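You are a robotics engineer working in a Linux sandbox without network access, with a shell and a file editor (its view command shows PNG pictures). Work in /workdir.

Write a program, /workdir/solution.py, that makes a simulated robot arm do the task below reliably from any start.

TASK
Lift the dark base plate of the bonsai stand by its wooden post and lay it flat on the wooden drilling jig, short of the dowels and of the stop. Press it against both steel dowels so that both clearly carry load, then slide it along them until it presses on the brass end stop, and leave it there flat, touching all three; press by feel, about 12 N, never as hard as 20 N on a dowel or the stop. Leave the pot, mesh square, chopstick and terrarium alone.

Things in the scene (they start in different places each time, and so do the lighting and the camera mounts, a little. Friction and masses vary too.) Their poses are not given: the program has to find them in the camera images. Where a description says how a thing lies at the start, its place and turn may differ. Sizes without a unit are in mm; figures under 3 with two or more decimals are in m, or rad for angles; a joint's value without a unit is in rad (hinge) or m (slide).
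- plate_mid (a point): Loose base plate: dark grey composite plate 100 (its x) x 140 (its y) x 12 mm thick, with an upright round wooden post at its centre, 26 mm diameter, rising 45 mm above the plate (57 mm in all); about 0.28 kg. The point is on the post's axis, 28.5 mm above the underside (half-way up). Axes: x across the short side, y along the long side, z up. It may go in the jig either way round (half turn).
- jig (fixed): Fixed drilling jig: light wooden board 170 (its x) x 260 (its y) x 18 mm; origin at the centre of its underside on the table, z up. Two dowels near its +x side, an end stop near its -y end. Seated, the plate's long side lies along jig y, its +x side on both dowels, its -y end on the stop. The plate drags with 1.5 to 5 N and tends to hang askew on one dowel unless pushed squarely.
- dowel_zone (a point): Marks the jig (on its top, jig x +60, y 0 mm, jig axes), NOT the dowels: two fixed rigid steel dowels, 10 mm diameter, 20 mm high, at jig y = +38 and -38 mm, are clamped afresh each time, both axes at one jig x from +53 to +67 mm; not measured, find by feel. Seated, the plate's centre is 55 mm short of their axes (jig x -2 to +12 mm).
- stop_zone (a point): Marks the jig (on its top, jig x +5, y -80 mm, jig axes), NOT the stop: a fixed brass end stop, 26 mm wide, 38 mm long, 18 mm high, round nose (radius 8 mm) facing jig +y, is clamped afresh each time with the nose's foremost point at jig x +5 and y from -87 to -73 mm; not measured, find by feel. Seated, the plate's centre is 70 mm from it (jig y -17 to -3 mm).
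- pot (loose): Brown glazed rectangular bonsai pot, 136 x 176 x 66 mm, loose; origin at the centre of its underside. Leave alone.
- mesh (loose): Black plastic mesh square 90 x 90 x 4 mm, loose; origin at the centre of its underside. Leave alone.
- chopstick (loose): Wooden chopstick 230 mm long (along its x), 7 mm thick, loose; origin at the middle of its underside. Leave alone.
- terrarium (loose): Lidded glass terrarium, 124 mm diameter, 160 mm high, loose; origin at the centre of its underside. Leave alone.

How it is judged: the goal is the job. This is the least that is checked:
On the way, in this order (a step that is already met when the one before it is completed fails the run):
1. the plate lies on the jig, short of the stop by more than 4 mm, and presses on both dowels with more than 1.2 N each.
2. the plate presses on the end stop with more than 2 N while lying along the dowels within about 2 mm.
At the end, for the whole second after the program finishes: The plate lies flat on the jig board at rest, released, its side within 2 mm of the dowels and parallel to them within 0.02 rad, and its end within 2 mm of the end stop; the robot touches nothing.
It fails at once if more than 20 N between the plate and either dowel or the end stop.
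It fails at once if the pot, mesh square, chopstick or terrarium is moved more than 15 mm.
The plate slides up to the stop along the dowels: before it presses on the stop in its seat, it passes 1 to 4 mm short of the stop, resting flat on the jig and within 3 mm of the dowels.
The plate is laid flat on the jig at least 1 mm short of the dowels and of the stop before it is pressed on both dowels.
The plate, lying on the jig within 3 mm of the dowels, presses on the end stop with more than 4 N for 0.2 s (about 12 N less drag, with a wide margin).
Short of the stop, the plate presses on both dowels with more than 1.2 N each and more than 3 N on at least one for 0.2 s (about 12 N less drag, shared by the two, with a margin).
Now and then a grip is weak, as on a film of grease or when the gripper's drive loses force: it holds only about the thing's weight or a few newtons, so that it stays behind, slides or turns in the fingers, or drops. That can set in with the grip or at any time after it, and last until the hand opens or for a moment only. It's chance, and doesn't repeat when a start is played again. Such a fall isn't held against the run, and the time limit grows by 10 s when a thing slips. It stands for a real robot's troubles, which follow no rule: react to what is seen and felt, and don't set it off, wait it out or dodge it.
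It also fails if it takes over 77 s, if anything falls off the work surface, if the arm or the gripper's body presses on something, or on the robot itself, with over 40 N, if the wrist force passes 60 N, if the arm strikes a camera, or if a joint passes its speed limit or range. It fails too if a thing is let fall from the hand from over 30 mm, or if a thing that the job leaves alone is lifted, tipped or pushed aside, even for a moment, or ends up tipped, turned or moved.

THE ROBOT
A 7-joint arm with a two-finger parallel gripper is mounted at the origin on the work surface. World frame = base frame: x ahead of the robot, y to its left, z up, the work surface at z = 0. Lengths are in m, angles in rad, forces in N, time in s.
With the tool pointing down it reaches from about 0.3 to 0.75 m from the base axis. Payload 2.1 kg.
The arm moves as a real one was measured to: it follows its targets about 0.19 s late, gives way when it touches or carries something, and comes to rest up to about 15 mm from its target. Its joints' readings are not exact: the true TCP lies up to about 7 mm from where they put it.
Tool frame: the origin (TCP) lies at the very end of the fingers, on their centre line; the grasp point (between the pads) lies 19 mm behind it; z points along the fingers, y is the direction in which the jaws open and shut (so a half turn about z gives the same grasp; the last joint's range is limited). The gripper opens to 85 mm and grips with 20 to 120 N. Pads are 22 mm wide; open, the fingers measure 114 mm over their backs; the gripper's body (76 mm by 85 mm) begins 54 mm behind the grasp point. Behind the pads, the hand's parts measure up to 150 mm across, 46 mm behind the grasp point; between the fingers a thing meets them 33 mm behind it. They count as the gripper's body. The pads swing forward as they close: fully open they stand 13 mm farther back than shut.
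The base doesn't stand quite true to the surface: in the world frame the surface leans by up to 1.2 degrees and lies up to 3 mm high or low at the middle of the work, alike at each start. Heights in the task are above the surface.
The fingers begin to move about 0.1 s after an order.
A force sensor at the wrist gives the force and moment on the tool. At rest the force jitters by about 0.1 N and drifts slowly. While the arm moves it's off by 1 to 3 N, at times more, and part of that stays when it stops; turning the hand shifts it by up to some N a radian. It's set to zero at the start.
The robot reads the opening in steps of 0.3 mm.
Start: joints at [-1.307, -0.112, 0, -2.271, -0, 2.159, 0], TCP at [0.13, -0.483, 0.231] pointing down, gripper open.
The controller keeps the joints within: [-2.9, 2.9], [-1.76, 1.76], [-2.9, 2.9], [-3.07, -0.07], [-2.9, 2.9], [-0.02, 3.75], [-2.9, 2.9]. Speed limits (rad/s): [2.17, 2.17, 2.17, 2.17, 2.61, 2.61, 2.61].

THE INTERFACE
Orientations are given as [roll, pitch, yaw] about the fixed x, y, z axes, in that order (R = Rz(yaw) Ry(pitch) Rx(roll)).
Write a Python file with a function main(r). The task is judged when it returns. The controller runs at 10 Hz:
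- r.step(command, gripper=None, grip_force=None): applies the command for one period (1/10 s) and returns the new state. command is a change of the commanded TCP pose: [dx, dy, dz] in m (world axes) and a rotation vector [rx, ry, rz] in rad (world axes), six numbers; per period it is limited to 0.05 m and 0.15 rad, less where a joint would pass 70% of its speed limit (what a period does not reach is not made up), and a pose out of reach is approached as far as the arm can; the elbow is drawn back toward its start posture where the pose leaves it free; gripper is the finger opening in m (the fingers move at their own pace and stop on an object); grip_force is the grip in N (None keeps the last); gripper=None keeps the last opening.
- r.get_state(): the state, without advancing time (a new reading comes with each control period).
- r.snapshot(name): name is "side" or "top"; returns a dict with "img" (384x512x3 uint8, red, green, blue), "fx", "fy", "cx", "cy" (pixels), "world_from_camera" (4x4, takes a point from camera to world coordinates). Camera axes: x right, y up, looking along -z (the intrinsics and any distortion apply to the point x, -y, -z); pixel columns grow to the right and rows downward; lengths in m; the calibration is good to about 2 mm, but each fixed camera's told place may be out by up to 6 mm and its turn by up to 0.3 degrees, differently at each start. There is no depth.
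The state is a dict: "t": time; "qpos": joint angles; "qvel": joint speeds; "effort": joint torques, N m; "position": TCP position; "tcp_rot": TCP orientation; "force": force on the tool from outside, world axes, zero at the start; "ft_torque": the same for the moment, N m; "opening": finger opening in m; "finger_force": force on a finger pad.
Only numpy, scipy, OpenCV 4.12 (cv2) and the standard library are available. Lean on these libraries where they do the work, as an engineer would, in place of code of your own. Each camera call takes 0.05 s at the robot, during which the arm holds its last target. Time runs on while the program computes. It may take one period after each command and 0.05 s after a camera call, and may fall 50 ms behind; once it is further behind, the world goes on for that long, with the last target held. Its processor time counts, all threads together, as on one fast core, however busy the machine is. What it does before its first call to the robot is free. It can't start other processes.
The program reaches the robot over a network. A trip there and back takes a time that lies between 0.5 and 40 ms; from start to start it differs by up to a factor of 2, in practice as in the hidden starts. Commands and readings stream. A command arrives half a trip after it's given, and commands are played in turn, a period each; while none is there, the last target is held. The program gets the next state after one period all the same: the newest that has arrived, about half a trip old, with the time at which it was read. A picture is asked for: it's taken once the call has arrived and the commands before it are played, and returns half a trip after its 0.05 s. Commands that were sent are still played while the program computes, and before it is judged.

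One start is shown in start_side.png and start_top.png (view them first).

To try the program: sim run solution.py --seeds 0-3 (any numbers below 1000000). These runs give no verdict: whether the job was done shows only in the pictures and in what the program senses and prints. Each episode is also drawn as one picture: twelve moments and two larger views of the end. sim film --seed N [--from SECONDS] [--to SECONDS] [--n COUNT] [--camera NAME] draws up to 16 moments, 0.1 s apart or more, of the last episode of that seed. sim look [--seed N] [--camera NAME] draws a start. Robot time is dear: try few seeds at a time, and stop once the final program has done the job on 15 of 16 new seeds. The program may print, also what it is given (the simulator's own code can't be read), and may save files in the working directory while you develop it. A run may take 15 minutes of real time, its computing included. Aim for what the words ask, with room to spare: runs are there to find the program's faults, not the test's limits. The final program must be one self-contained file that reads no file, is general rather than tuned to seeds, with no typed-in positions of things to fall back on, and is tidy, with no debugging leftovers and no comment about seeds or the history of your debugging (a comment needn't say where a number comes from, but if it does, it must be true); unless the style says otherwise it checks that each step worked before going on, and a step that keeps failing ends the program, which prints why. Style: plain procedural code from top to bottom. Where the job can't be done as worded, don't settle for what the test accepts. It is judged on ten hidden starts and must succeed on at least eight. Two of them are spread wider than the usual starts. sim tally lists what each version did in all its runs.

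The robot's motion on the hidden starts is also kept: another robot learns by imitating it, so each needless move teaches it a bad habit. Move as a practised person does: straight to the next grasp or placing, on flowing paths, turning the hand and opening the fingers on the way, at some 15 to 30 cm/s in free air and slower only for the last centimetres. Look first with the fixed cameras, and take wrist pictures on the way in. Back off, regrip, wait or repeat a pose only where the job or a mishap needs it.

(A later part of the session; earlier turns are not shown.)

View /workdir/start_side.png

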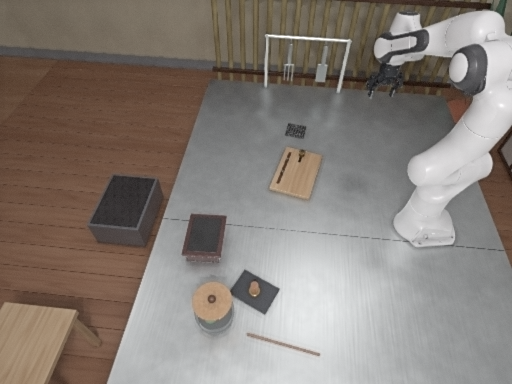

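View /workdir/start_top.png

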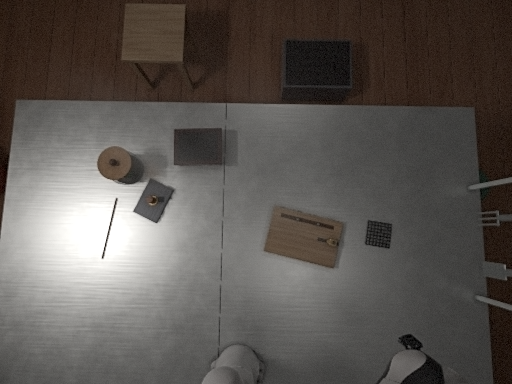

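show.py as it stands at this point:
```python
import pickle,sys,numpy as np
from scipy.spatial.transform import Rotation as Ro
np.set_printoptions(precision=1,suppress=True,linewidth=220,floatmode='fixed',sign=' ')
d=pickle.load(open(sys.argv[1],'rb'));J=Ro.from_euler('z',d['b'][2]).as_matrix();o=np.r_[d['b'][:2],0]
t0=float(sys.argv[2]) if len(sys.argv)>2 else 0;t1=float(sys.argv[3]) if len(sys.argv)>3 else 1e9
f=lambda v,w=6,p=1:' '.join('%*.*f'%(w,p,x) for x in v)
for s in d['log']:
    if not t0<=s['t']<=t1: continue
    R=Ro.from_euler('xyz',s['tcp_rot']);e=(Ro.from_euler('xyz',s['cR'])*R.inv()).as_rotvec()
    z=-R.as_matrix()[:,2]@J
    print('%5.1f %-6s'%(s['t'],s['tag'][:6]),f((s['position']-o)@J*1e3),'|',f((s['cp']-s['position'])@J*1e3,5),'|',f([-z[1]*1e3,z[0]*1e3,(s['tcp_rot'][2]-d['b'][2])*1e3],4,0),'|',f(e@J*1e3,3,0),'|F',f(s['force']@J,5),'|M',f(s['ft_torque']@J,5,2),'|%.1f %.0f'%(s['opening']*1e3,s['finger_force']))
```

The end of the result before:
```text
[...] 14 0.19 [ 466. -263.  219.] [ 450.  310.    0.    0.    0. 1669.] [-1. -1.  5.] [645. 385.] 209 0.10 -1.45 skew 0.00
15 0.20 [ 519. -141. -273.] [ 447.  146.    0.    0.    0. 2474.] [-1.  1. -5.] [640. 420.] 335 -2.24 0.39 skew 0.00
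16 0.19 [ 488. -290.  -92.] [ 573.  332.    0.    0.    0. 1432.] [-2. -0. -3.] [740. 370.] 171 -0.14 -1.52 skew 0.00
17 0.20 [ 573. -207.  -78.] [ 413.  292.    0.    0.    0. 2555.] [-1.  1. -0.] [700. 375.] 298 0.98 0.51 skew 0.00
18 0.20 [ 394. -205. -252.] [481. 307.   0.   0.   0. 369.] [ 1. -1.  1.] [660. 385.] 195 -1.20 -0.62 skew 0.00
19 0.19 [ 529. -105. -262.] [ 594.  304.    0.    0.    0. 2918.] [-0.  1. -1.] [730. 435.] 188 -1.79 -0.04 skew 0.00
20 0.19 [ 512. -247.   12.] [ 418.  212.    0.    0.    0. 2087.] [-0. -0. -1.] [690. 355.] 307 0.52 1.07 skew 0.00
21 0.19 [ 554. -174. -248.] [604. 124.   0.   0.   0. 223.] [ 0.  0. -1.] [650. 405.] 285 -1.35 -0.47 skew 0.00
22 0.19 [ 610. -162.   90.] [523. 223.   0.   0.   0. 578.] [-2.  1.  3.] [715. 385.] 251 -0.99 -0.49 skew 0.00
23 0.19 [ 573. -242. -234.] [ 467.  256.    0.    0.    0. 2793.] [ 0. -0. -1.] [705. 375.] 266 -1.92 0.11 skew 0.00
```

```bash
cd /workdir; cat > wrap.txt <<'E'


_main=main
def main(r):
    import pickle,sys
    LOG=[];SH=[];J={}
    class W:
        def get_state(s): return r.get_state()
        def snapshot(s,n):
            x=r.snapshot(n);SH.append((n,r.get_state(),x));return x
        def step(s,c,g=None,f=None):
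            st=r.step(c,g,f);fr=sys._getframe(1);cmd=fr.f_locals['command'];zero=fr.f_locals['arm'].get('zero',np.zeros(6))
            fr=fr.f_back
            while fr.f_code.co_name in('track','press','send'):fr=fr.f_back
            tag=fr.f_code.co_name
            while fr:
                if 'jig' in fr.f_locals: J['b']=fr.f_locals['jig'][[0,1,5]]
                fr=fr.f_back
            LOG.append(dict(st,cp=cmd[:3].copy(),cR=(attitude(cmd)*Rotation.from_euler('x',np.pi)).as_euler('xyz'),tag=tag,zero=zero));return st
    try:_main(W())
    finally:
        key='%.5f'%SH[0][2]['world_from_camera'][0][3];print('KEY',key)
        pickle.dump(dict(log=LOG,sh=SH,b=J.get('b')),open('/workdir/logs/%s.pkl'%key,'wb'))
E
cat > go.sh <<'E'
cd /workdir; cat ${2:-solution.py} wrap.txt > dev.py; sim run dev.py --seeds $1 > run.log 2>&1; grep -v KEY run.log | sed 's/(forces smoothed.*limit)//'
python3 - <<'P'
import re,os
for s,k in re.findall(r'seed (\d+): (?:(?!\nseed ).)*?KEY (\S+)',open('run.log').read(),re.S): os.rename('logs/%s.pkl'%k,'logs/s%s.pkl'%s)
P
E
sed -i "s/f(s\['force'\]@J,5),'|M',f(s\['ft_torque'\]@J,5,2)/f(F@J,5),'|M',f(M@J,5,2)/; s/^    z=-R.as/    F=s['force']-s['zero'][:3];M=s['ft_torque']-s['zero'][3:]-np.cross(R.as_matrix()[:,2]*.25,F)\n    z=-R.as/" show.py
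bash go.sh 3-4; python3 show.py logs/s3.pkl
```

```text
seed 3: stopped at 17.33 s: the program stopped with an error, or used up its computing time (17.33 s, 0.2 s of it while the program computed)
  peaks : {'wrist_N': 17.04, 'joint_speed': 0.49}
  printed:
    Traceback (most recent call last):
      File "/workdir/dev.py", line 546, in main
        try:_main(W())
            ~~~~~^^^^^
      File "/workdir/dev.py", line 526, in main
        print(do_job(r, arm, plate, jig, jar, corrections, set()))
              ~~~~~~^^^^^^^^^^^^^^^^^^^^^^^^^^^^^^^^^^^^^^^^^^^^^
      File "/workdir/dev.py", line 510, in do_job
        print("hold", hold, "seat", place_of(seat, jig), "end", place_of(plate, jig))
                                    ~~~~~~~~^^^^^^^^^^^
      File "/workdir/dev.py", line 65, in place_of
        x, y, _ = (pose[:3] - jig[:3]) @ spin(jig[5])
                   ~~~~^^^^
    TypeError: 'NoneType' object is not subscriptable
seed 4: ran (18.82 s, 0.21 s of it while the program computed)
  peaks : {'wrist_N': 15.96, 'joint_speed': 0.35}
  printed:
    hold [-0.00583222  0.00363672 -0.02467319 -0.00504011  0.00936126  1.57678111] seat [ 0.00715511 -0.0127461   0.00269279] end [ 0.00693811 -0.01035982  0.00016629]
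    None
seed 3 drawn, picture: /workdir/pics/film_30_3.png
seed 4 drawn, picture: /workdir/pics/film_30_4.png
2 run
  0.4 grip_p -408.3 -298.1  232.2 |   1.6   2.1  -0.1 |   -2   -0 -1354 |   0  -0  -0 |F  -0.0   0.1  -0.1 |M -0.01 -0.01 -0.00 |85.3 0
  0.5 grip_p -408.2 -298.1  232.2 |   5.9   7.9  -0.4 |   -2   -0 -1354 |   0  -0  -0 |F  -0.3  -0.3   0.2 |M  0.05 -0.06 -0.01 |75.5 0
  0.6 grip_p -406.6 -297.7  232.1 |  11.7  17.2  -0.8 |   -2   -0 -1351 |  -0  -0  -4 |F  -0.7  -0.2   0.5 |M  0.02 -0.13 -0.01 |64.1 0
  0.7 grip_p -402.5 -295.0  231.1 |  17.8  28.4  -0.6 |    0    1 -1345 |  -2  -2 -10 |F  -0.6  -0.4  -0.0 |M  0.01 -0.10 -0.00 |64.1 0
  0.8 grip_p -395.0 -287.7  229.4 |  23.6  39.7   0.4 |    5    4 -1343 |  -7  -4 -15 |F  -0.4  -0.1  -0.9 |M -0.07 -0.04 -0.00 |64.1 0
  0.9 grip_p -384.0 -275.4  227.8 |  28.6  50.2   1.3 |    9    8 -1341 | -13 -10 -21 |F  -0.8  -0.8  -0.3 |M  0.09 -0.16 -0.00 |64.1 0
  1.0 grip_p -369.3 -258.0  226.8 |  30.4  56.8   1.8 |   12   11 -1341 | -19 -15 -37 |F  -0.8  -0.1  -0.2 |M -0.09 -0.17 -0.00 |64.1 0
  1.1 grip_p -351.6 -236.2  226.4 |  28.9  58.9   1.7 |   14   12 -1346 | -25 -19 -58 |F  -0.0  -0.7  -1.0 |M  0.09 -0.02 -0.00 |64.1 0
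  1.2 grip_p -333.2 -211.6  226.6 |  26.1  58.2   0.9 |   14   11 -1360 | -28 -21 -79 |F  -0.1  -0.6  -0.3 |M  0.09 -0.09  0.00 |64.1 0
  1.3 grip_p -315.7 -186.2  227.0 |  23.8  55.8  -0.5 |   11   10 -1384 | -29 -23 -97 |F   0.2  -0.4   0.4 |M  0.06 -0.02  0.00 |64.1 0
  1.4 grip_p -299.6 -160.8  227.0 |  22.7  52.7  -1.9 |    8    8 -1416 | -29 -24 -112 |F   0.9  -0.1   0.7 |M -0.00  0.16  0.01 |64.1 0
  1.5 grip_p -284.6 -136.2  226.6 |  22.9  49.5  -3.1 |    3    6 -1456 | -26 -25 -125 |F  -0.6  -1.0  -0.3 |M  0.26 -0.20  0.00 |64.1 0
  1.6 grip_p -270.4 -112.6  225.6 |  24.2  46.5  -3.9 |   -1    4 -1502 | -23 -25 -136 |F  -0.6  -0.3   0.5 |M  0.10 -0.20 -0.00 |64.1 0
  1.7 grip_p -256.2  -90.1  224.2 |  26.2  44.2  -4.4 |   -4    3 -1554 | -19 -25 -141 |F   1.2  -0.6   0.9 |M  0.16  0.27 -0.00 |64.1 0
  1.8 grip_p -241.7  -68.4  222.6 |  28.5  42.6  -4.7 |   -8    2 -1609 | -15 -25 -142 |F  -0.0  -0.6   0.3 |M  0.17 -0.03 -0.00 |64.1 0
  1.9 grip_p -226.6  -47.6  221.0 |  30.8  41.9  -4.8 |  -11    0 -1666 | -10 -24 -142 |F   0.3  -0.9  -0.7 |M  0.26  0.03 -0.00 |64.1 0
  2.0 grip_p -210.9  -27.2  219.4 |  32.7  41.9  -4.9 |  -13   -1 -1723 |  -5 -23 -141 |F  -0.9   0.2   0.7 |M -0.01 -0.27  0.00 |64.1 0
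  2.1 grip_p -195.3   -7.0  217.3 |  35.0  42.3  -4.2 |  -17   -3 -1780 |   1 -21 -140 |F   0.0  -0.6   0.7 |M  0.18 -0.07  0.01 |64.1 0
  2.2 grip_p -181.0   13.5  215.2 |  38.9  43.0  -3.4 |  -22   -4 -1837 |  11 -19 -138 |F   0.3  -0.7  -0.0 |M  0.22  0.02 -0.00 |64.1 0
  2.3 grip_p -166.4   34.1  214.2 |  43.1  44.0  -3.4 |  -28   -6 -1894 |  22 -16 -136 |F   0.7  -0.2  -0.0 |M  0.11  0.14 -0.00 |64.1 0
  2.4 grip_p -150.3   54.5  214.0 |  46.3  45.3  -4.3 |  -32   -7 -1950 |  33 -13 -134 |F  -0.1  -1.2   1.0 |M  0.38 -0.08 -0.00 |64.1 0
  2.5 grip_p -133.0   75.1  214.0 |  48.4  46.9  -5.7 |  -34   -9 -2005 |  43  -9 -130 |F  -1.0  -0.7   0.2 |M  0.22 -0.29  0.01 |64.1 0
  2.6 grip_p -114.5   96.8  213.7 |  49.1  47.7  -7.0 |  -29  -12 -2060 |  47  -3 -122 |F   1.3  -0.7  -1.4 |M  0.21  0.27 -0.00 |64.1 0
  2.7 grip_p  -95.3  120.0  212.9 |  48.7  47.1  -8.0 |  -17  -16 -2113 |  42   5 -109 |F   0.9  -0.3  -0.1 |M  0.12  0.14 -0.01 |64.1 0
  2.8 grip_p  -76.7  142.9  211.8 |  48.2  46.4  -8.8 |   -6  -17 -2161 |  35  11 -94 |F   0.1  -0.0   0.3 |M  0.03 -0.05 -0.00 |64.1 0
  2.9 grip_p  -58.9  164.7  210.5 |  48.0  46.5  -9.4 |   -1  -14 -2202 |  30  13 -79 |F  -0.1  -0.7  -0.6 |M  0.17 -0.12 -0.00 |64.1 0
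  3.0 grip_p  -41.6  186.1  209.1 |  48.1  47.1  -9.9 |    1  -10 -2235 |  28  12 -61 |F  -0.2  -1.2   0.1 |M  0.30 -0.15 -0.00 |64.1 0
  3.1 grip_p  -24.6  207.3  207.9 |  48.2  48.0 -10.7 |    1   -7 -2260 |  27  11 -39 |F  -1.2   0.1  -0.8 |M -0.03 -0.39  0.00 |64.1 0
  3.2 grip_p   -6.8  228.6  206.9 |  46.7  47.9 -15.5 |    2   -8 -2274 |  27  13 -24 |F  -0.0  -1.3   0.1 |M  0.32 -0.11  0.00 |64.1 0
  3.3 grip_p   11.1  250.6  205.1 |  42.0  43.7 -26.4 |    3  -11 -2281 |  25  19 -18 |F   0.6  -1.1   0.8 |M  0.28  0.03  0.01 |64.1 0
  3.4 grip_p   27.5  272.1  200.4 |  33.9  33.8 -40.7 |    7  -13 -2283 |  20  23 -15 |F  -0.3   0.4   1.2 |M -0.05 -0.24  0.00 |64.1 0
  3.5 grip_p   40.1  289.4  189.9 |  24.6  21.5 -51.4 |   12   -7 -2285 |  14  21 -12 |F   0.2   0.7   1.0 |M -0.09 -0.10  0.00 |64.1 0
  3.6 grip_p   49.4  301.0  172.2 |  15.6  11.0 -54.5 |   17   -0 -2287 |   5  15  -9 |F   0.8  -0.1   0.9 |M  0.09 -0.00  0.00 |64.1 0
  3.7 grip_p   54.8  306.9  149.0 |   9.9   5.3 -50.5 |   22    8 -2289 |  -4   7  -6 |F   1.0   0.4   0.8 |M -0.07  0.05  0.00 |64.1 0
  3.8 grip_p   56.8  308.8  124.2 |   7.0   3.2 -42.5 |   25   17 -2289 | -13  -4  -3 |F   0.9  -0.3  -0.8 |M  0.05  0.04 -0.00 |64.1 0
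  3.9 grip_p   57.6  309.1  101.9 |   5.0   2.5 -34.1 |   25   23 -2288 | -19 -14  -1 |F   0.9  -0.2   0.1 |M -0.01  0.03  0.01 |64.1 0
  4.0 grip_p   58.3  309.3   83.6 |   2.9   1.8 -26.8 |   23   24 -2286 | -23 -21  -1 |F   0.6  -1.2  -0.7 |M  0.27 -0.04 -0.00 |64.1 0
  4.1 grip_p   58.9  309.8   69.3 |   0.6   0.8 -21.3 |   18   23 -2284 | -24 -26  -1 |F   0.6  -0.6  -0.6 |M  0.12 -0.05  0.01 |64.1 0
  4.2 grip_p   59.1  310.3   58.2 |  -1.2  -0.4 -17.2 |   13   18 -2282 | -23 -27  -1 |F   1.0  -0.5  -0.4 |M  0.11  0.06  0.01 |64.1 0
  4.3 grip_p   58.3  310.6   49.3 |  -2.3  -1.4 -14.2 |    7   13 -2280 | -21 -26  -3 |F   0.4  -0.8  -0.7 |M  0.20 -0.06  0.00 |64.1 0
  4.4 grip_p   57.0  310.4   42.4 |  -2.5  -2.1 -11.9 |    2    8 -2279 | -17 -24  -4 |F   0.2  -0.3  -0.2 |M  0.09 -0.10 -0.00 |64.1 0
  4.5 grip_p   55.4  309.7   36.9 |  -2.2  -2.2  -9.8 |   -2    3 -2278 | -14 -22  -5 |F   0.0  -0.3  -0.0 |M  0.09 -0.13  0.00 |64.1 0
  4.6 grip_p   54.0  308.5   32.6 |  -1.7  -1.7  -7.8 |   -7   -1 -2276 |  -9 -19  -7 |F  -0.3  -0.2  -0.0 |M  0.09 -0.19  0.00 |64.1 0
  4.7 grip_p   52.9  307.0   29.4 |  -1.1  -0.5  -4.9 |  -11   -4 -2276 |  -3 -15  -8 |F   0.1  -0.2  -0.4 |M  0.09 -0.09  0.00 |64.1 0
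  4.8 grip_p   52.4  305.5   27.1 |  -0.8   1.0  -3.1 |  -15   -6 -2275 |   4 -12  -9 |F  -0.0  -0.2  -0.2 |M  0.07 -0.11  0.01 |64.1 0
  4.9 grip_p   52.4  304.4   25.9 |  -0.9   2.6  -2.4 |  -19   -8 -2275 |  12  -8 -11 |F   0.2  -0.4  -0.5 |M  0.13 -0.06  0.00 |64.1 0
  5.0 grip_p   52.5  304.0   25.1 |  -1.1   3.7  -1.9 |  -20   -9 -2278 |  18  -6  -8 |F   0.3  -0.6  -0.3 |M  0.18 -0.05  0.01 |53.3 0
  5.1 grip_p   52.4  304.4   24.5 |  -1.0   3.3  -1.3 |  -18   -8 -2285 |  16  -7  -1 |F   0.3  -0.2   2.9 |M  0.07  0.07 -0.01 |38.3 0
  5.2 grip_p   52.4  305.0   24.3 |  -1.0   2.7  -1.1 |  -16   -7 -2289 |  14  -7   3 |F   0.5  -1.0   1.2 |M  0.19  0.07 -0.04 |24.2 81
  5.3 grip_p   52.4  305.2   24.3 |  -1.0   2.4  -1.1 |  -15   -7 -2291 |  13  -7   5 |F  -1.1  -0.4   6.4 |M -0.07 -0.06  0.01 |24.2 79
  5.4 lay_on   52.5  305.3   24.3 |  -1.1   2.4   2.1 |  -15   -7 -2292 |  13  -7   5 |F  -1.1  -0.3   6.0 |M -0.13 -0.11  0.01 |24.2 79
  5.5 lay_on   52.5  305.3   24.4 |  -1.2   2.4   9.9 |  -15   -7 -2292 |  13  -8   5 |F   0.2  -0.5   3.4 |M -0.11 -0.07  0.01 |24.2 79
  5.6 lay_on   52.5  305.5   24.7 |  -1.2   2.2  22.2 |  -13   -6 -2292 |  10  -9   6 |F   0.1  -0.4   0.3 |M -0.01  0.02  0.00 |24.2 79
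  5.7 lay_on   53.2  306.6   26.7 |  -1.9   1.0  38.2 |   -8   -7 -2292 |   4  -8   7 |F  -0.4  -0.3  -0.5 |M  0.06 -0.05 -0.00 |24.2 79
  5.8 lay_on   55.7  308.0   34.0 |  -4.7  -1.0  55.1 |   -1  -14 -2293 |  -4  -1   7 |F   0.5  -0.0  -1.6 |M  0.02  0.05 -0.01 |24.2 79
  5.9 lay_on   56.8  308.0   48.3 |  -9.3 -12.8  67.2 |   -0  -16 -2293 |  -8   3   8 |F  -0.7   1.1  -1.7 |M -0.25 -0.20 -0.00 |24.2 79
  6.0 lay_on   56.7  305.0   70.3 | -16.2 -35.0  58.2 |   -4  -14 -2292 |  -8   3   7 |F  -0.7   0.7  -1.5 |M -0.03 -0.16 -0.02 |24.2 79
  6.1 lay_on   56.7  294.7   96.1 | -23.7 -51.2  37.0 |  -11  -15 -2290 |  -4   6  14 |F   0.6   0.7   0.4 |M  0.10  0.13 -0.01 |24.2 79
  6.2 lay_on   54.9  274.7  117.0 | -30.0 -57.8  19.6 |  -18  -20 -2285 |   2  14  58 |F  -0.3   1.7   1.6 |M -0.19 -0.14 -0.02 |24.2 79
  6.3 lay_on   48.9  246.9  127.9 | -32.2 -53.8   9.2 |  -23  -21 -2266 |   9  21 125 |F  -0.4   0.7   1.4 |M -0.08 -0.11 -0.03 |24.2 79
  6.4 lay_on   39.5  216.6  130.7 | -29.4 -39.9   4.3 |  -25  -15 -2218 |  16  20 164 |F   0.7  -0.6  -0.1 |M  0.09  0.17 -0.02 |24.2 78
  6.5 lay_on   28.4  189.7  129.2 | -24.0 -28.1   2.9 |  -25   -3 -2149 |  21  11 182 |F  -1.3  -1.4  -0.3 |M  0.16 -0.31  0.00 |24.2 78
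  6.6 lay_on   18.1  169.7  126.2 | -18.0 -22.0   3.5 |  -21   10 -2070 |  24  -3 194 |F   0.1  -0.0   0.5 |M -0.14  0.04 -0.01 |24.2 79
  6.7 lay_on    9.6  155.3  123.0 | -12.1 -20.1   4.9 |  -16   21 -1983 |  24 -17 200 |F   0.3   0.2  -0.6 |M -0.12  0.08 -0.01 |24.2 79
  6.8 lay_on    3.3  143.6  120.7 |  -7.3 -21.4   6.3 |  -10   28 -1892 |  22 -30 197 |F  -0.6   0.1  -0.7 |M -0.05 -0.12 -0.00 |24.2 79
  6.9 lay_on   -0.2  132.3  119.3 |  -6.0 -29.8   7.4 |   -5   28 -1801 |  19 -38 183 |F   0.1   0.6  -0.1 |M -0.13  0.02 -0.00 |24.2 79
  7.0 lay_on   -2.1  119.1  118.6 |  -6.2 -37.0   8.1 |   -0   23 -1716 |  14 -41 138 |F   0.9   0.4  -0.5 |M -0.03  0.17  0.01 |24.2 79
  7.1 lay_on   -4.0  101.5  118.4 |  -6.6 -38.8   8.5 |    3   17 -1648 |  10 -40  83 |F   0.9   1.1  -1.3 |M -0.24  0.19  0.02 |24.2 79
  7.2 lay_on   -6.5   80.8  118.6 |  -6.7 -36.5   7.3 |    4   10 -1606 |   7 -38  46 |F   0.8   0.4  -0.5 |M -0.17  0.17  0.01 |24.2 79
  7.3 lay_on   -9.7   59.8  119.1 |  -6.2 -31.7   2.3 |    4    4 -1584 |   6 -34  28 |F  -0.1  -0.7   0.2 |M  0.05 -0.02  0.00 |24.2 79
  7.4 lay_on  -13.6   40.8  119.3 |  -4.1 -23.2  -8.0 |    3   -2 -1573 |   6 -29  17 |F   0.1   0.2  -0.0 |M -0.22  0.07  0.00 |24.2 79
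  7.5 lay_on  -17.4   25.5  117.8 |  -0.3 -10.1 -19.4 |    1   -8 -1568 |   7 -22   9 |F   0.4  -0.9   0.4 |M  0.00  0.20 -0.00 |24.2 79
  7.6 lay_on  -20.1   15.9  111.7 |   3.0  -0.6 -25.7 |   -0  -13 -1566 |   9 -16   4 |F  -0.1  -0.8   0.8 |M -0.05  0.08 -0.00 |24.2 79
  7.7 lay_on  -21.3   13.0  100.9 |   4.9   2.1 -26.6 |   -1  -14 -1566 |   9 -11   0 |F  -0.5  -1.2   0.6 |M  0.10 -0.00 -0.00 |24.2 79
  7.8 lay_on  -21.8   13.3   87.7 |   6.2   1.7 -23.9 |    0  -11 -1566 |   9 -11  -4 |F  -0.5  -0.3   0.3 |M  0.05 -0.06 -0.00 |24.2 79
  7.9 lay_on  -22.2   13.4   74.6 |   7.5   1.6 -19.0 |    2   -7 -1566 |   7 -12  -8 |F  -0.5   0.2   0.4 |M -0.11 -0.07 -0.01 |24.2 79
  8.0 lay_on  -22.9   13.7   62.6 |   9.3   1.2 -12.8 |    3   -3 -1566 |   6 -14 -12 |F  -0.5   0.3   0.2 |M -0.14 -0.08 -0.01 |24.2 79
  8.1 lay_on  -23.7   14.0   53.1 |  11.4   0.8  -6.3 |    4    1 -1566 |   4 -17 -17 |F  -0.1  -0.1  -0.1 |M -0.03  0.03 -0.01 |24.2 79
  8.2 lay_on  -23.8   14.1   46.7 |  12.8   0.4  -1.3 |    5    3 -1566 |   2 -20 -21 |F  -0.5   0.3  -0.5 |M -0.14 -0.06 -0.00 |24.2 79
  8.3 lay_on  -22.6   14.0   43.4 |  13.1   0.2   1.1 |    5    4 -1566 |   0 -22 -25 |F  -0.3   0.2  -0.2 |M -0.09 -0.01  0.00 |24.2 79
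  8.4 lay_on  -20.2   13.5   43.2 |  11.9   0.5   0.6 |    4    2 -1569 |  -0 -21 -26 |F  -0.1  -0.2   0.4 |M -0.01  0.01 -0.01 |24.2 79
  8.5 lay_on  -18.2   13.3   43.3 |  10.4   0.5  -0.8 |    4    0 -1573 |  -1 -19 -26 |F   0.1   0.1  -0.0 |M -0.11  0.05 -0.01 |24.2 79
  8.6 lay_on  -16.9   13.4   42.7 |   9.2   0.4  -1.9 |    3   -1 -1576 |  -1 -18 -25 |F  -0.6   0.6   1.6 |M -0.26 -0.04 -0.03 |24.2 79
  8.7 lay_on  -15.7   13.4   42.5 |   7.7   0.3  -3.9 |    2   -3 -1580 |  -1 -16 -23 |F  -0.4   0.5   1.9 |M -0.25 -0.01 -0.03 |24.2 79
  8.8 lay_on  -15.1   13.4   42.2 |   6.5   0.2  -6.1 |    2   -5 -1583 |  -1 -13 -20 |F  -1.3   0.8   3.2 |M -0.32 -0.18 -0.03 |24.2 79
  9.0 press_  -14.2   13.3   41.8 |   8.1   0.3  -7.3 |    1   -8 -1586 |  -1  -8 -18 |F  -1.0   0.7   4.8 |M -0.29 -0.09 -0.04 |24.2 79
  9.1 press_  -13.8   13.4   41.7 |  10.2   0.2  -8.1 |    0   -9 -1589 |  -3  -5 -17 |F  -1.6   0.5   5.2 |M -0.33 -0.15 -0.07 |24.2 79
  9.2 press_  -12.3   13.4   41.6 |  11.3   0.1  -8.6 |    0  -10 -1591 |  -5  -1 -14 |F  -1.7   0.1   5.5 |M -0.28 -0.14 -0.08 |24.2 79
  9.3 press_   -9.7   13.6   41.5 |  11.1   0.0  -8.9 |   -0  -12 -1594 |  -7   4 -11 |F  -2.0  -0.1   6.1 |M -0.32 -0.10 -0.09 |24.2 79
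  9.4 press_   -6.4   13.8   41.4 |  10.3  -0.2  -9.0 |   -1  -14 -1597 | -10  10  -7 |F  -2.2  -0.3   6.7 |M -0.35  0.10 -0.10 |24.2 79
  9.5 press_   -3.0   13.9   41.3 |   9.5  -0.3  -8.8 |   -3  -16 -1599 | -13  17  -3 |F  -2.0  -0.3   7.6 |M -0.38  0.35 -0.11 |24.2 79
  9.6 press_    0.2   13.9   41.2 |   8.8  -0.3  -8.2 |   -6  -18 -1599 | -14  25  -1 |F  -2.3  -0.3   7.7 |M -0.35  0.35 -0.11 |24.2 79
  9.7 press_    1.0   14.0   40.8 |  10.4  -0.4  -7.3 |  -10  -12 -1597 | -14  28  -1 |F  -5.7  -0.0   8.9 |M -0.46 -0.02 -0.05 |24.2 80
  9.8 press_    1.2   13.7   41.2 |  12.7  -0.2  -6.4 |  -13   -4 -1594 | -13  26  -2 |F  -5.9   0.0   7.9 |M -0.40 -0.14 -0.01 |24.2 80
  9.9 press_    1.5   13.6   41.6 |  14.9  -0.0  -6.1 |  -15    5 -1592 | -11  18  -2 |F  -6.7  -0.4   8.0 |M -0.31 -0.07  0.02 |24.2 79
 10.0 press_    1.8   13.4   42.0 |  17.2   0.2  -5.8 |  -17   15 -1590 | -10   7  -0 |F  -7.9  -0.4   7.9 |M -0.30 -0.08  0.06 |24.2 80
 10.1 press_    2.0   13.2   42.4 |  19.0   0.4  -5.4 |  -17   22 -1587 |  -9  -6   2 |F  -8.9  -0.2   8.6 |M -0.33 -0.03  0.10 |24.2 80
 10.2 press_    2.2   13.1   42.6 |  20.4   0.5  -4.6 |  -17   25 -1586 |  -8 -19   7 |F  -9.8   0.2   8.7 |M -0.32 -0.01  0.13 |24.2 80
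 10.3 press_    2.2   13.0   42.6 |  21.4   0.5  -3.5 |  -17   25 -1586 |  -7 -30  14 |F  -9.9  -0.0   8.6 |M -0.28 -0.01  0.14 |24.2 80
 10.4 press_    2.2   13.0   42.6 |  22.5   0.5  -2.5 |  -17   25 -1586 |  -6 -41  22 |F -10.0   0.1   8.7 |M -0.30 -0.03  0.13 |24.2 80
 10.5 press_    2.3   13.0   42.6 |  23.4   0.5  -1.4 |  -17   25 -1583 |  -5 -52  27 |F  -9.6  -1.3   7.5 |M -0.31 -0.09  0.06 |24.2 79
 10.6 press_    2.5   12.9   42.7 |  24.4   0.7  -1.0 |  -17   24 -1578 |  -4 -62  28 |F  -9.2  -1.4   5.1 |M -0.36  0.06  0.06 |24.2 79
 10.7 press_    2.6   12.7   42.7 |  25.6   0.9  -1.7 |  -17   23 -1572 |  -3 -72  28 |F -10.7  -0.2   6.0 |M -0.31  0.14 -0.06 |24.2 79
 10.8 press_    2.6   12.6   42.5 |  26.3   1.0  -1.8 |  -17   22 -1567 |  -2 -81  26 |F -13.9   1.7  10.4 |M -0.35  0.01 -0.17 |24.2 80
 10.9 press_    2.6   12.6   42.3 |  25.3   1.0   0.4 |  -18   20 -1565 |  -0 -88  23 |F -14.7   1.8  11.6 |M -0.31  0.09 -0.27 |24.2 80
 11.0 press_    2.5   12.6   42.1 |  24.1   1.0   2.6 |  -19   13 -1563 |   2 -90  20 |F -13.9   1.9  10.4 |M -0.31  0.16 -0.32 |24.2 80
 11.1 press_    2.4   12.7   41.7 |  23.3   0.9   5.0 |  -18    5 -1563 |   3 -87  16 |F -13.0   1.8   8.7 |M -0.32  0.15 -0.31 |24.2 80
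 11.2 press_    2.3   12.7   41.4 |  22.9   0.9   6.4 |  -17   -4 -1564 |   3 -80  13 |F -11.8   1.9   7.4 |M -0.42  0.23 -0.28 |24.2 80
 11.3 press_    2.2   12.7   41.2 |  23.1   0.9   7.0 |  -15  -11 -1566 |   3 -72  11 |F -11.4   1.5   6.5 |M -0.36  0.20 -0.23 |24.2 79
 11.4 press_    2.2   12.7   41.2 |  23.4   0.9   7.0 |  -14  -13 -1567 |   2 -65   9 |F -10.9   1.2   6.0 |M -0.29  0.31 -0.18 |24.2 79
 11.5 press_    2.2   12.7   41.2 |  24.0   0.9   6.7 |  -13  -13 -1568 |   1 -58   9 |F -10.9   1.1   6.0 |M -0.31  0.28 -0.17 |24.2 79
 11.6 press_    2.2   12.7   41.2 |  24.5   0.9   6.5 |  -13  -13 -1568 |   0 -52   8 |F -11.0   1.1   5.8 |M -0.34  0.28 -0.16 |24.2 79
 11.7 slide_    2.2   12.7   41.2 |  23.0  -1.6   6.1 |  -13  -13 -1568 |  -0 -46   8 |F -11.0   1.3   5.8 |M -0.37  0.28 -0.16 |24.2 79
 11.8 slide_    2.2   12.7   41.2 |  21.5  -4.1   5.8 |  -13  -13 -1568 |  -1 -40   7 |F -10.9   1.2   5.9 |M -0.35  0.31 -0.16 |24.2 79
 11.9 slide_    2.1   12.6   41.2 |  20.1  -6.5   5.5 |  -13  -13 -1568 |  -1 -34   7 |F -10.9   2.5   6.5 |M -0.34  0.29 -0.15 |24.2 79
 12.0 slide_    2.1   12.5   41.2 |  18.7  -9.0   5.5 |  -13  -13 -1568 |  -2 -28   6 |F -10.9   3.5   7.2 |M -0.31  0.26 -0.15 |24.2 80
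 12.1 slide_    2.0   12.4   41.2 |  17.3 -11.4   5.8 |  -13  -13 -1568 |  -2 -22   4 |F -10.0   4.0   7.4 |M -0.28  0.20 -0.13 |24.2 80
 12.2 slide_    2.0   11.9   41.5 |  16.4 -13.3   6.0 |  -13  -12 -1569 |  -3 -18   3 |F  -8.2   3.3   5.2 |M -0.17  0.22 -0.10 |24.2 79
 12.3 slide_    1.9   10.2   42.1 |  16.3 -14.1   4.8 |  -13  -11 -1572 |  -4 -13   4 |F  -5.7   2.1   1.3 |M -0.04  0.23 -0.01 |24.2 79
 12.4 slide_    1.9    7.2   42.0 |  17.5 -12.6   2.9 |  -14   -9 -1574 |  -4  -9   7 |F  -6.0   2.3   2.3 |M -0.12  0.19  0.07 |24.2 79
 12.5 slide_    2.0    4.6   42.0 |  18.4 -11.5   0.9 |  -13   -5 -1575 |  -5  -9   9 |F  -6.7   2.3   3.6 |M -0.08  0.23  0.10 |24.2 79
 12.6 slide_    2.1    3.2   42.1 |  19.0 -11.7  -0.7 |  -12   -0 -1574 |  -6 -11  11 |F  -8.2   3.1   4.9 |M -0.21  0.10  0.08 |24.2 79
 12.7 slide_    2.1    2.7   42.3 |  18.8 -12.6  -1.6 |  -11    4 -1574 |  -9 -15  12 |F  -8.9   3.6   6.4 |M -0.25  0.10  0.07 |24.2 79
 12.8 slide_    2.1    2.3   42.4 |  18.4 -13.7  -1.8 |  -10    7 -1573 | -11 -20  12 |F  -9.3   3.7   7.2 |M -0.23  0.09  0.04 |24.2 80
 12.9 slide_    2.1    1.5   42.4 |  17.7 -14.4  -1.5 |  -10    8 -1573 | -13 -23  12 |F  -8.5   3.6   6.5 |M -0.21  0.08  0.03 |24.2 80
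 13.0 slide_    2.1    0.3   42.4 |  17.5 -14.7  -1.5 |  -11    8 -1573 | -14 -26  11 |F  -7.7   3.4   5.7 |M -0.23  0.09  0.04 |24.2 80
 13.1 slide_    2.0   -1.3   42.4 |  17.7 -14.6  -1.9 |  -11    7 -1573 | -16 -29  11 |F  -7.3   3.2   5.4 |M -0.21  0.03  0.05 |24.2 79
 13.2 slide_    2.0   -3.0   42.3 |  18.1 -14.5  -2.3 |  -12    7 -1573 | -17 -32  11 |F  -7.1   2.9   5.3 |M -0.17  0.03  0.06 |24.2 79
 13.3 slide_    2.0   -4.5   42.3 |  18.6 -14.4  -2.9 |  -12    7 -1573 | -18 -34  11 |F  -7.3   2.7   5.6 |M -0.11 -0.02  0.07 |24.2 79
 13.4 slide_    2.0   -5.8   42.2 |  19.0 -14.6  -3.2 |  -12    7 -1574 | -18 -37  11 |F  -7.1   3.0   5.7 |M -0.19  0.03  0.08 |24.2 79
 13.5 slide_    1.9   -7.1   42.2 |  19.4 -14.9  -3.6 |  -13    6 -1574 | -19 -39  10 |F  -6.8   3.3   6.0 |M -0.25  0.10  0.08 |24.2 79
 13.6 slide_    1.9   -8.3   42.1 |  20.0 -15.1  -3.8 |  -13    6 -1574 | -20 -42  10 |F  -7.1   3.1   5.6 |M -0.19  0.04  0.09 |24.2 79
 13.7 slide_    1.9   -9.5   42.1 |  20.4 -15.4  -4.2 |  -13    6 -1574 | -20 -44   9 |F  -7.6   3.2   6.4 |M -0.21 -0.00  0.09 |24.2 79
 13.8 slide_    1.9  -10.9   42.0 |  20.6 -15.6  -4.1 |  -13    5 -1574 | -21 -45   8 |F  -8.0   3.3   7.1 |M -0.18  0.01  0.11 |24.2 80
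 13.9 slide_    1.9  -12.2   41.9 |  20.7 -15.7  -3.7 |  -14    3 -1574 | -21 -45   8 |F  -8.0   3.2   6.6 |M -0.17  0.02  0.12 |24.2 80
 14.0 slide_    1.9  -13.6   41.8 |  20.7 -15.8  -3.6 |  -15    2 -1575 | -20 -45   7 |F  -8.0   3.4   6.7 |M -0.19  0.01  0.13 |24.2 79
 14.1 slide_    1.9  -15.1   41.7 |  20.8 -15.8  -3.4 |  -15    0 -1575 | -20 -44   6 |F  -8.1   3.5   6.3 |M -0.24 -0.04  0.14 |24.2 79
 14.2 slide_    1.8  -16.7   41.6 |  20.7 -15.8  -3.4 |  -16   -1 -1575 | -19 -43   5 |F  -7.6   3.4   6.1 |M -0.22  0.07  0.15 |24.2 79
 14.3 slide_    1.8  -18.2   41.6 |  20.9 -15.7  -3.6 |  -16   -1 -1575 | -18 -42   5 |F  -7.5   3.5   6.1 |M -0.23  0.12  0.16 |24.2 79
 14.4 slide_    1.8  -19.8   41.5 |  21.2 -15.7  -3.7 |  -16   -2 -1576 | -17 -40   4 |F  -8.2   3.4   6.7 |M -0.19  0.05  0.19 |24.2 79
 14.5 slide_    1.8  -21.2   41.5 |  21.1 -15.7  -3.6 |  -16   -2 -1576 | -16 -39   3 |F  -8.3   3.9   6.9 |M -0.26  0.13  0.20 |24.2 80
 14.6 slide_    1.8  -22.4   41.5 |  20.9 -16.0  -3.4 |  -17   -2 -1576 | -15 -38   2 |F  -9.5   6.9   8.2 |M -0.21  0.06  0.14 |24.2 80
 14.7 slide_    1.8  -22.4   41.5 |  20.2 -18.5  -2.5 |  -17   -2 -1576 | -14 -36   2 |F  -9.6   6.6   8.3 |M -0.18  0.05  0.17 |24.2 80
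 14.8 slide_    1.8  -22.5   41.5 |  19.4 -21.0  -1.6 |  -17   -2 -1576 | -14 -35   2 |F  -9.5   7.7   8.3 |M -0.21  0.03  0.13 |24.2 80
 14.9 slide_    1.8  -22.5   41.5 |  18.6 -23.0  -0.7 |  -17   -2 -1575 | -13 -34   1 |F  -9.4   9.1   8.3 |M -0.19  0.04  0.10 |24.2 80
 15.0 slide_    1.8  -22.6   41.5 |  17.9 -24.4   0.1 |  -17   -2 -1574 | -12 -32   0 |F  -9.4  10.2   8.6 |M -0.11  0.08  0.08 |24.2 80
 15.1 slide_    1.8  -22.7   41.5 |  17.2 -25.2   1.2 |  -17   -2 -1574 | -11 -31  -1 |F  -9.5  11.1   8.8 |M -0.10  0.10  0.05 |24.2 80
 15.2 slide_    1.8  -22.7   41.6 |  16.5 -25.6   2.2 |  -16   -2 -1574 | -10 -30  -2 |F  -9.1  11.4   8.7 |M -0.09  0.10  0.04 |24.2 80
 15.3 slide_    1.8  -22.8   41.8 |  15.9 -25.8   3.1 |  -16   -2 -1574 | -10 -29  -3 |F  -8.5  11.3   7.6 |M  0.01  0.03  0.05 |24.2 80
 15.4 slide_    1.8  -22.9   42.0 |  15.7 -26.1   3.5 |  -15   -1 -1574 | -10 -29  -3 |F  -7.8  11.4   6.5 |M  0.01  0.05  0.05 |24.2 80
 15.5 slide_    1.8  -23.0   42.1 |  15.8 -26.3   3.4 |  -14   -1 -1574 | -11 -28  -4 |F  -7.5  11.2   5.5 |M  0.09 -0.01  0.07 |24.2 80
 15.7 let_go    1.8  -23.1   42.2 |  12.6 -21.0   2.6 |  -14   -0 -1574 |  -9 -23  -3 |F  -6.8  10.8   4.9 |M  0.15  0.03  0.08 |24.2 79
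 15.8 let_go    1.8  -23.0   42.2 |   8.7 -14.5   1.8 |  -14    0 -1574 |  -7 -16  -2 |F  -6.1   9.1   4.2 |M  0.09  0.01  0.05 |24.2 79
 15.9 let_go    1.7  -22.8   42.2 |   4.8  -8.1   1.0 |  -14    0 -1574 |  -4  -9  -1 |F  -5.6   7.1   3.8 |M  0.02 -0.04  0.03 |24.2 79
 16.0 let_go    1.6  -22.7   42.1 |   1.7  -3.0   0.4 |  -13    1 -1573 |  -2  -4  -1 |F  -4.5   4.8   4.3 |M  0.01 -0.06  0.02 |24.2 79
 16.1 let_go    1.5  -22.5   42.0 |   1.1  -1.8   0.3 |  -13    1 -1573 |  -2  -3  -1 |F  -2.9   2.6   3.6 |M -0.04 -0.09 -0.00 |24.2 79
 16.2 let_go    1.5  -22.4   42.0 |   1.1  -1.9   0.3 |  -13    1 -1573 |  -2  -3  -1 |F  -2.5   2.4   3.4 |M -0.11 -0.07 -0.00 |24.2 79
 16.3 let_go    1.6  -22.5   42.0 |   1.0  -1.9   0.3 |  -13    1 -1573 |  -2  -3  -1 |F   0.4   0.1   3.2 |M  0.06  0.06  0.00 |35.0 0
 16.4 let_go    1.6  -22.5   42.0 |   1.0  -1.9   0.3 |  -13    1 -1573 |  -2  -3  -1 |F   0.1   0.2   3.1 |M  0.05  0.01  0.01 |50.0 0
 16.5 rise      1.6  -22.5   42.0 |   1.0  -1.9   2.9 |  -13    1 -1573 |  -2  -3  -1 |F   0.1   0.1   3.3 |M  0.03  0.00  0.01 |63.4 0
 16.6 rise      1.7  -22.5   42.0 |   0.9  -1.8   9.8 |  -13    1 -1573 |  -2  -3  -1 |F  -0.3   0.1   2.9 |M  0.05 -0.05 -0.00 |64.1 0
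 16.7 rise      2.7  -22.9   42.9 |  -0.1  -1.4  20.2 |  -14   -1 -1573 |  -1  -1  -1 |F  -0.2   0.1   2.7 |M  0.05 -0.03  0.00 |64.1 0
 16.8 rise      5.1  -23.9   46.7 |  -2.8  -0.3  32.4 |  -17   -8 -1573 |   2   7  -1 |F   0.5  -0.1   2.3 |M  0.11  0.11 -0.00 |64.1 0
 16.9 rise      6.9  -24.6   55.1 |  -5.5   0.7  44.5 |  -18  -11 -1574 |   4  12  -1 |F   0.2   0.5   1.7 |M -0.04  0.07 -0.00 |64.1 0
 17.0 rise      7.6  -24.9   69.4 |  -7.6   1.6  48.7 |  -17   -9 -1574 |   4  13  -0 |F   0.4   0.5   2.6 |M -0.05  0.12  0.00 |64.1 0
 17.1 rise      8.0  -25.1   88.8 |  -9.4   2.4  43.8 |  -16   -7 -1574 |   4  13   1 |F   0.3   0.6   3.4 |M -0.09  0.07  0.01 |64.1 0
 17.2 rise      7.6  -25.0  109.5 | -10.7   3.0  33.3 |  -16   -6 -1575 |   5  14   1 |F   0.7   0.6   2.2 |M -0.09  0.18  0.00 |64.1 0
 17.3 rise      6.3  -24.5  127.2 | -10.8   3.1  20.3 |  -16   -7 -1575 |   6  17   2 |F   0.3  -0.5   2.7 |M  0.19  0.09 -0.00 |64.1 0
```

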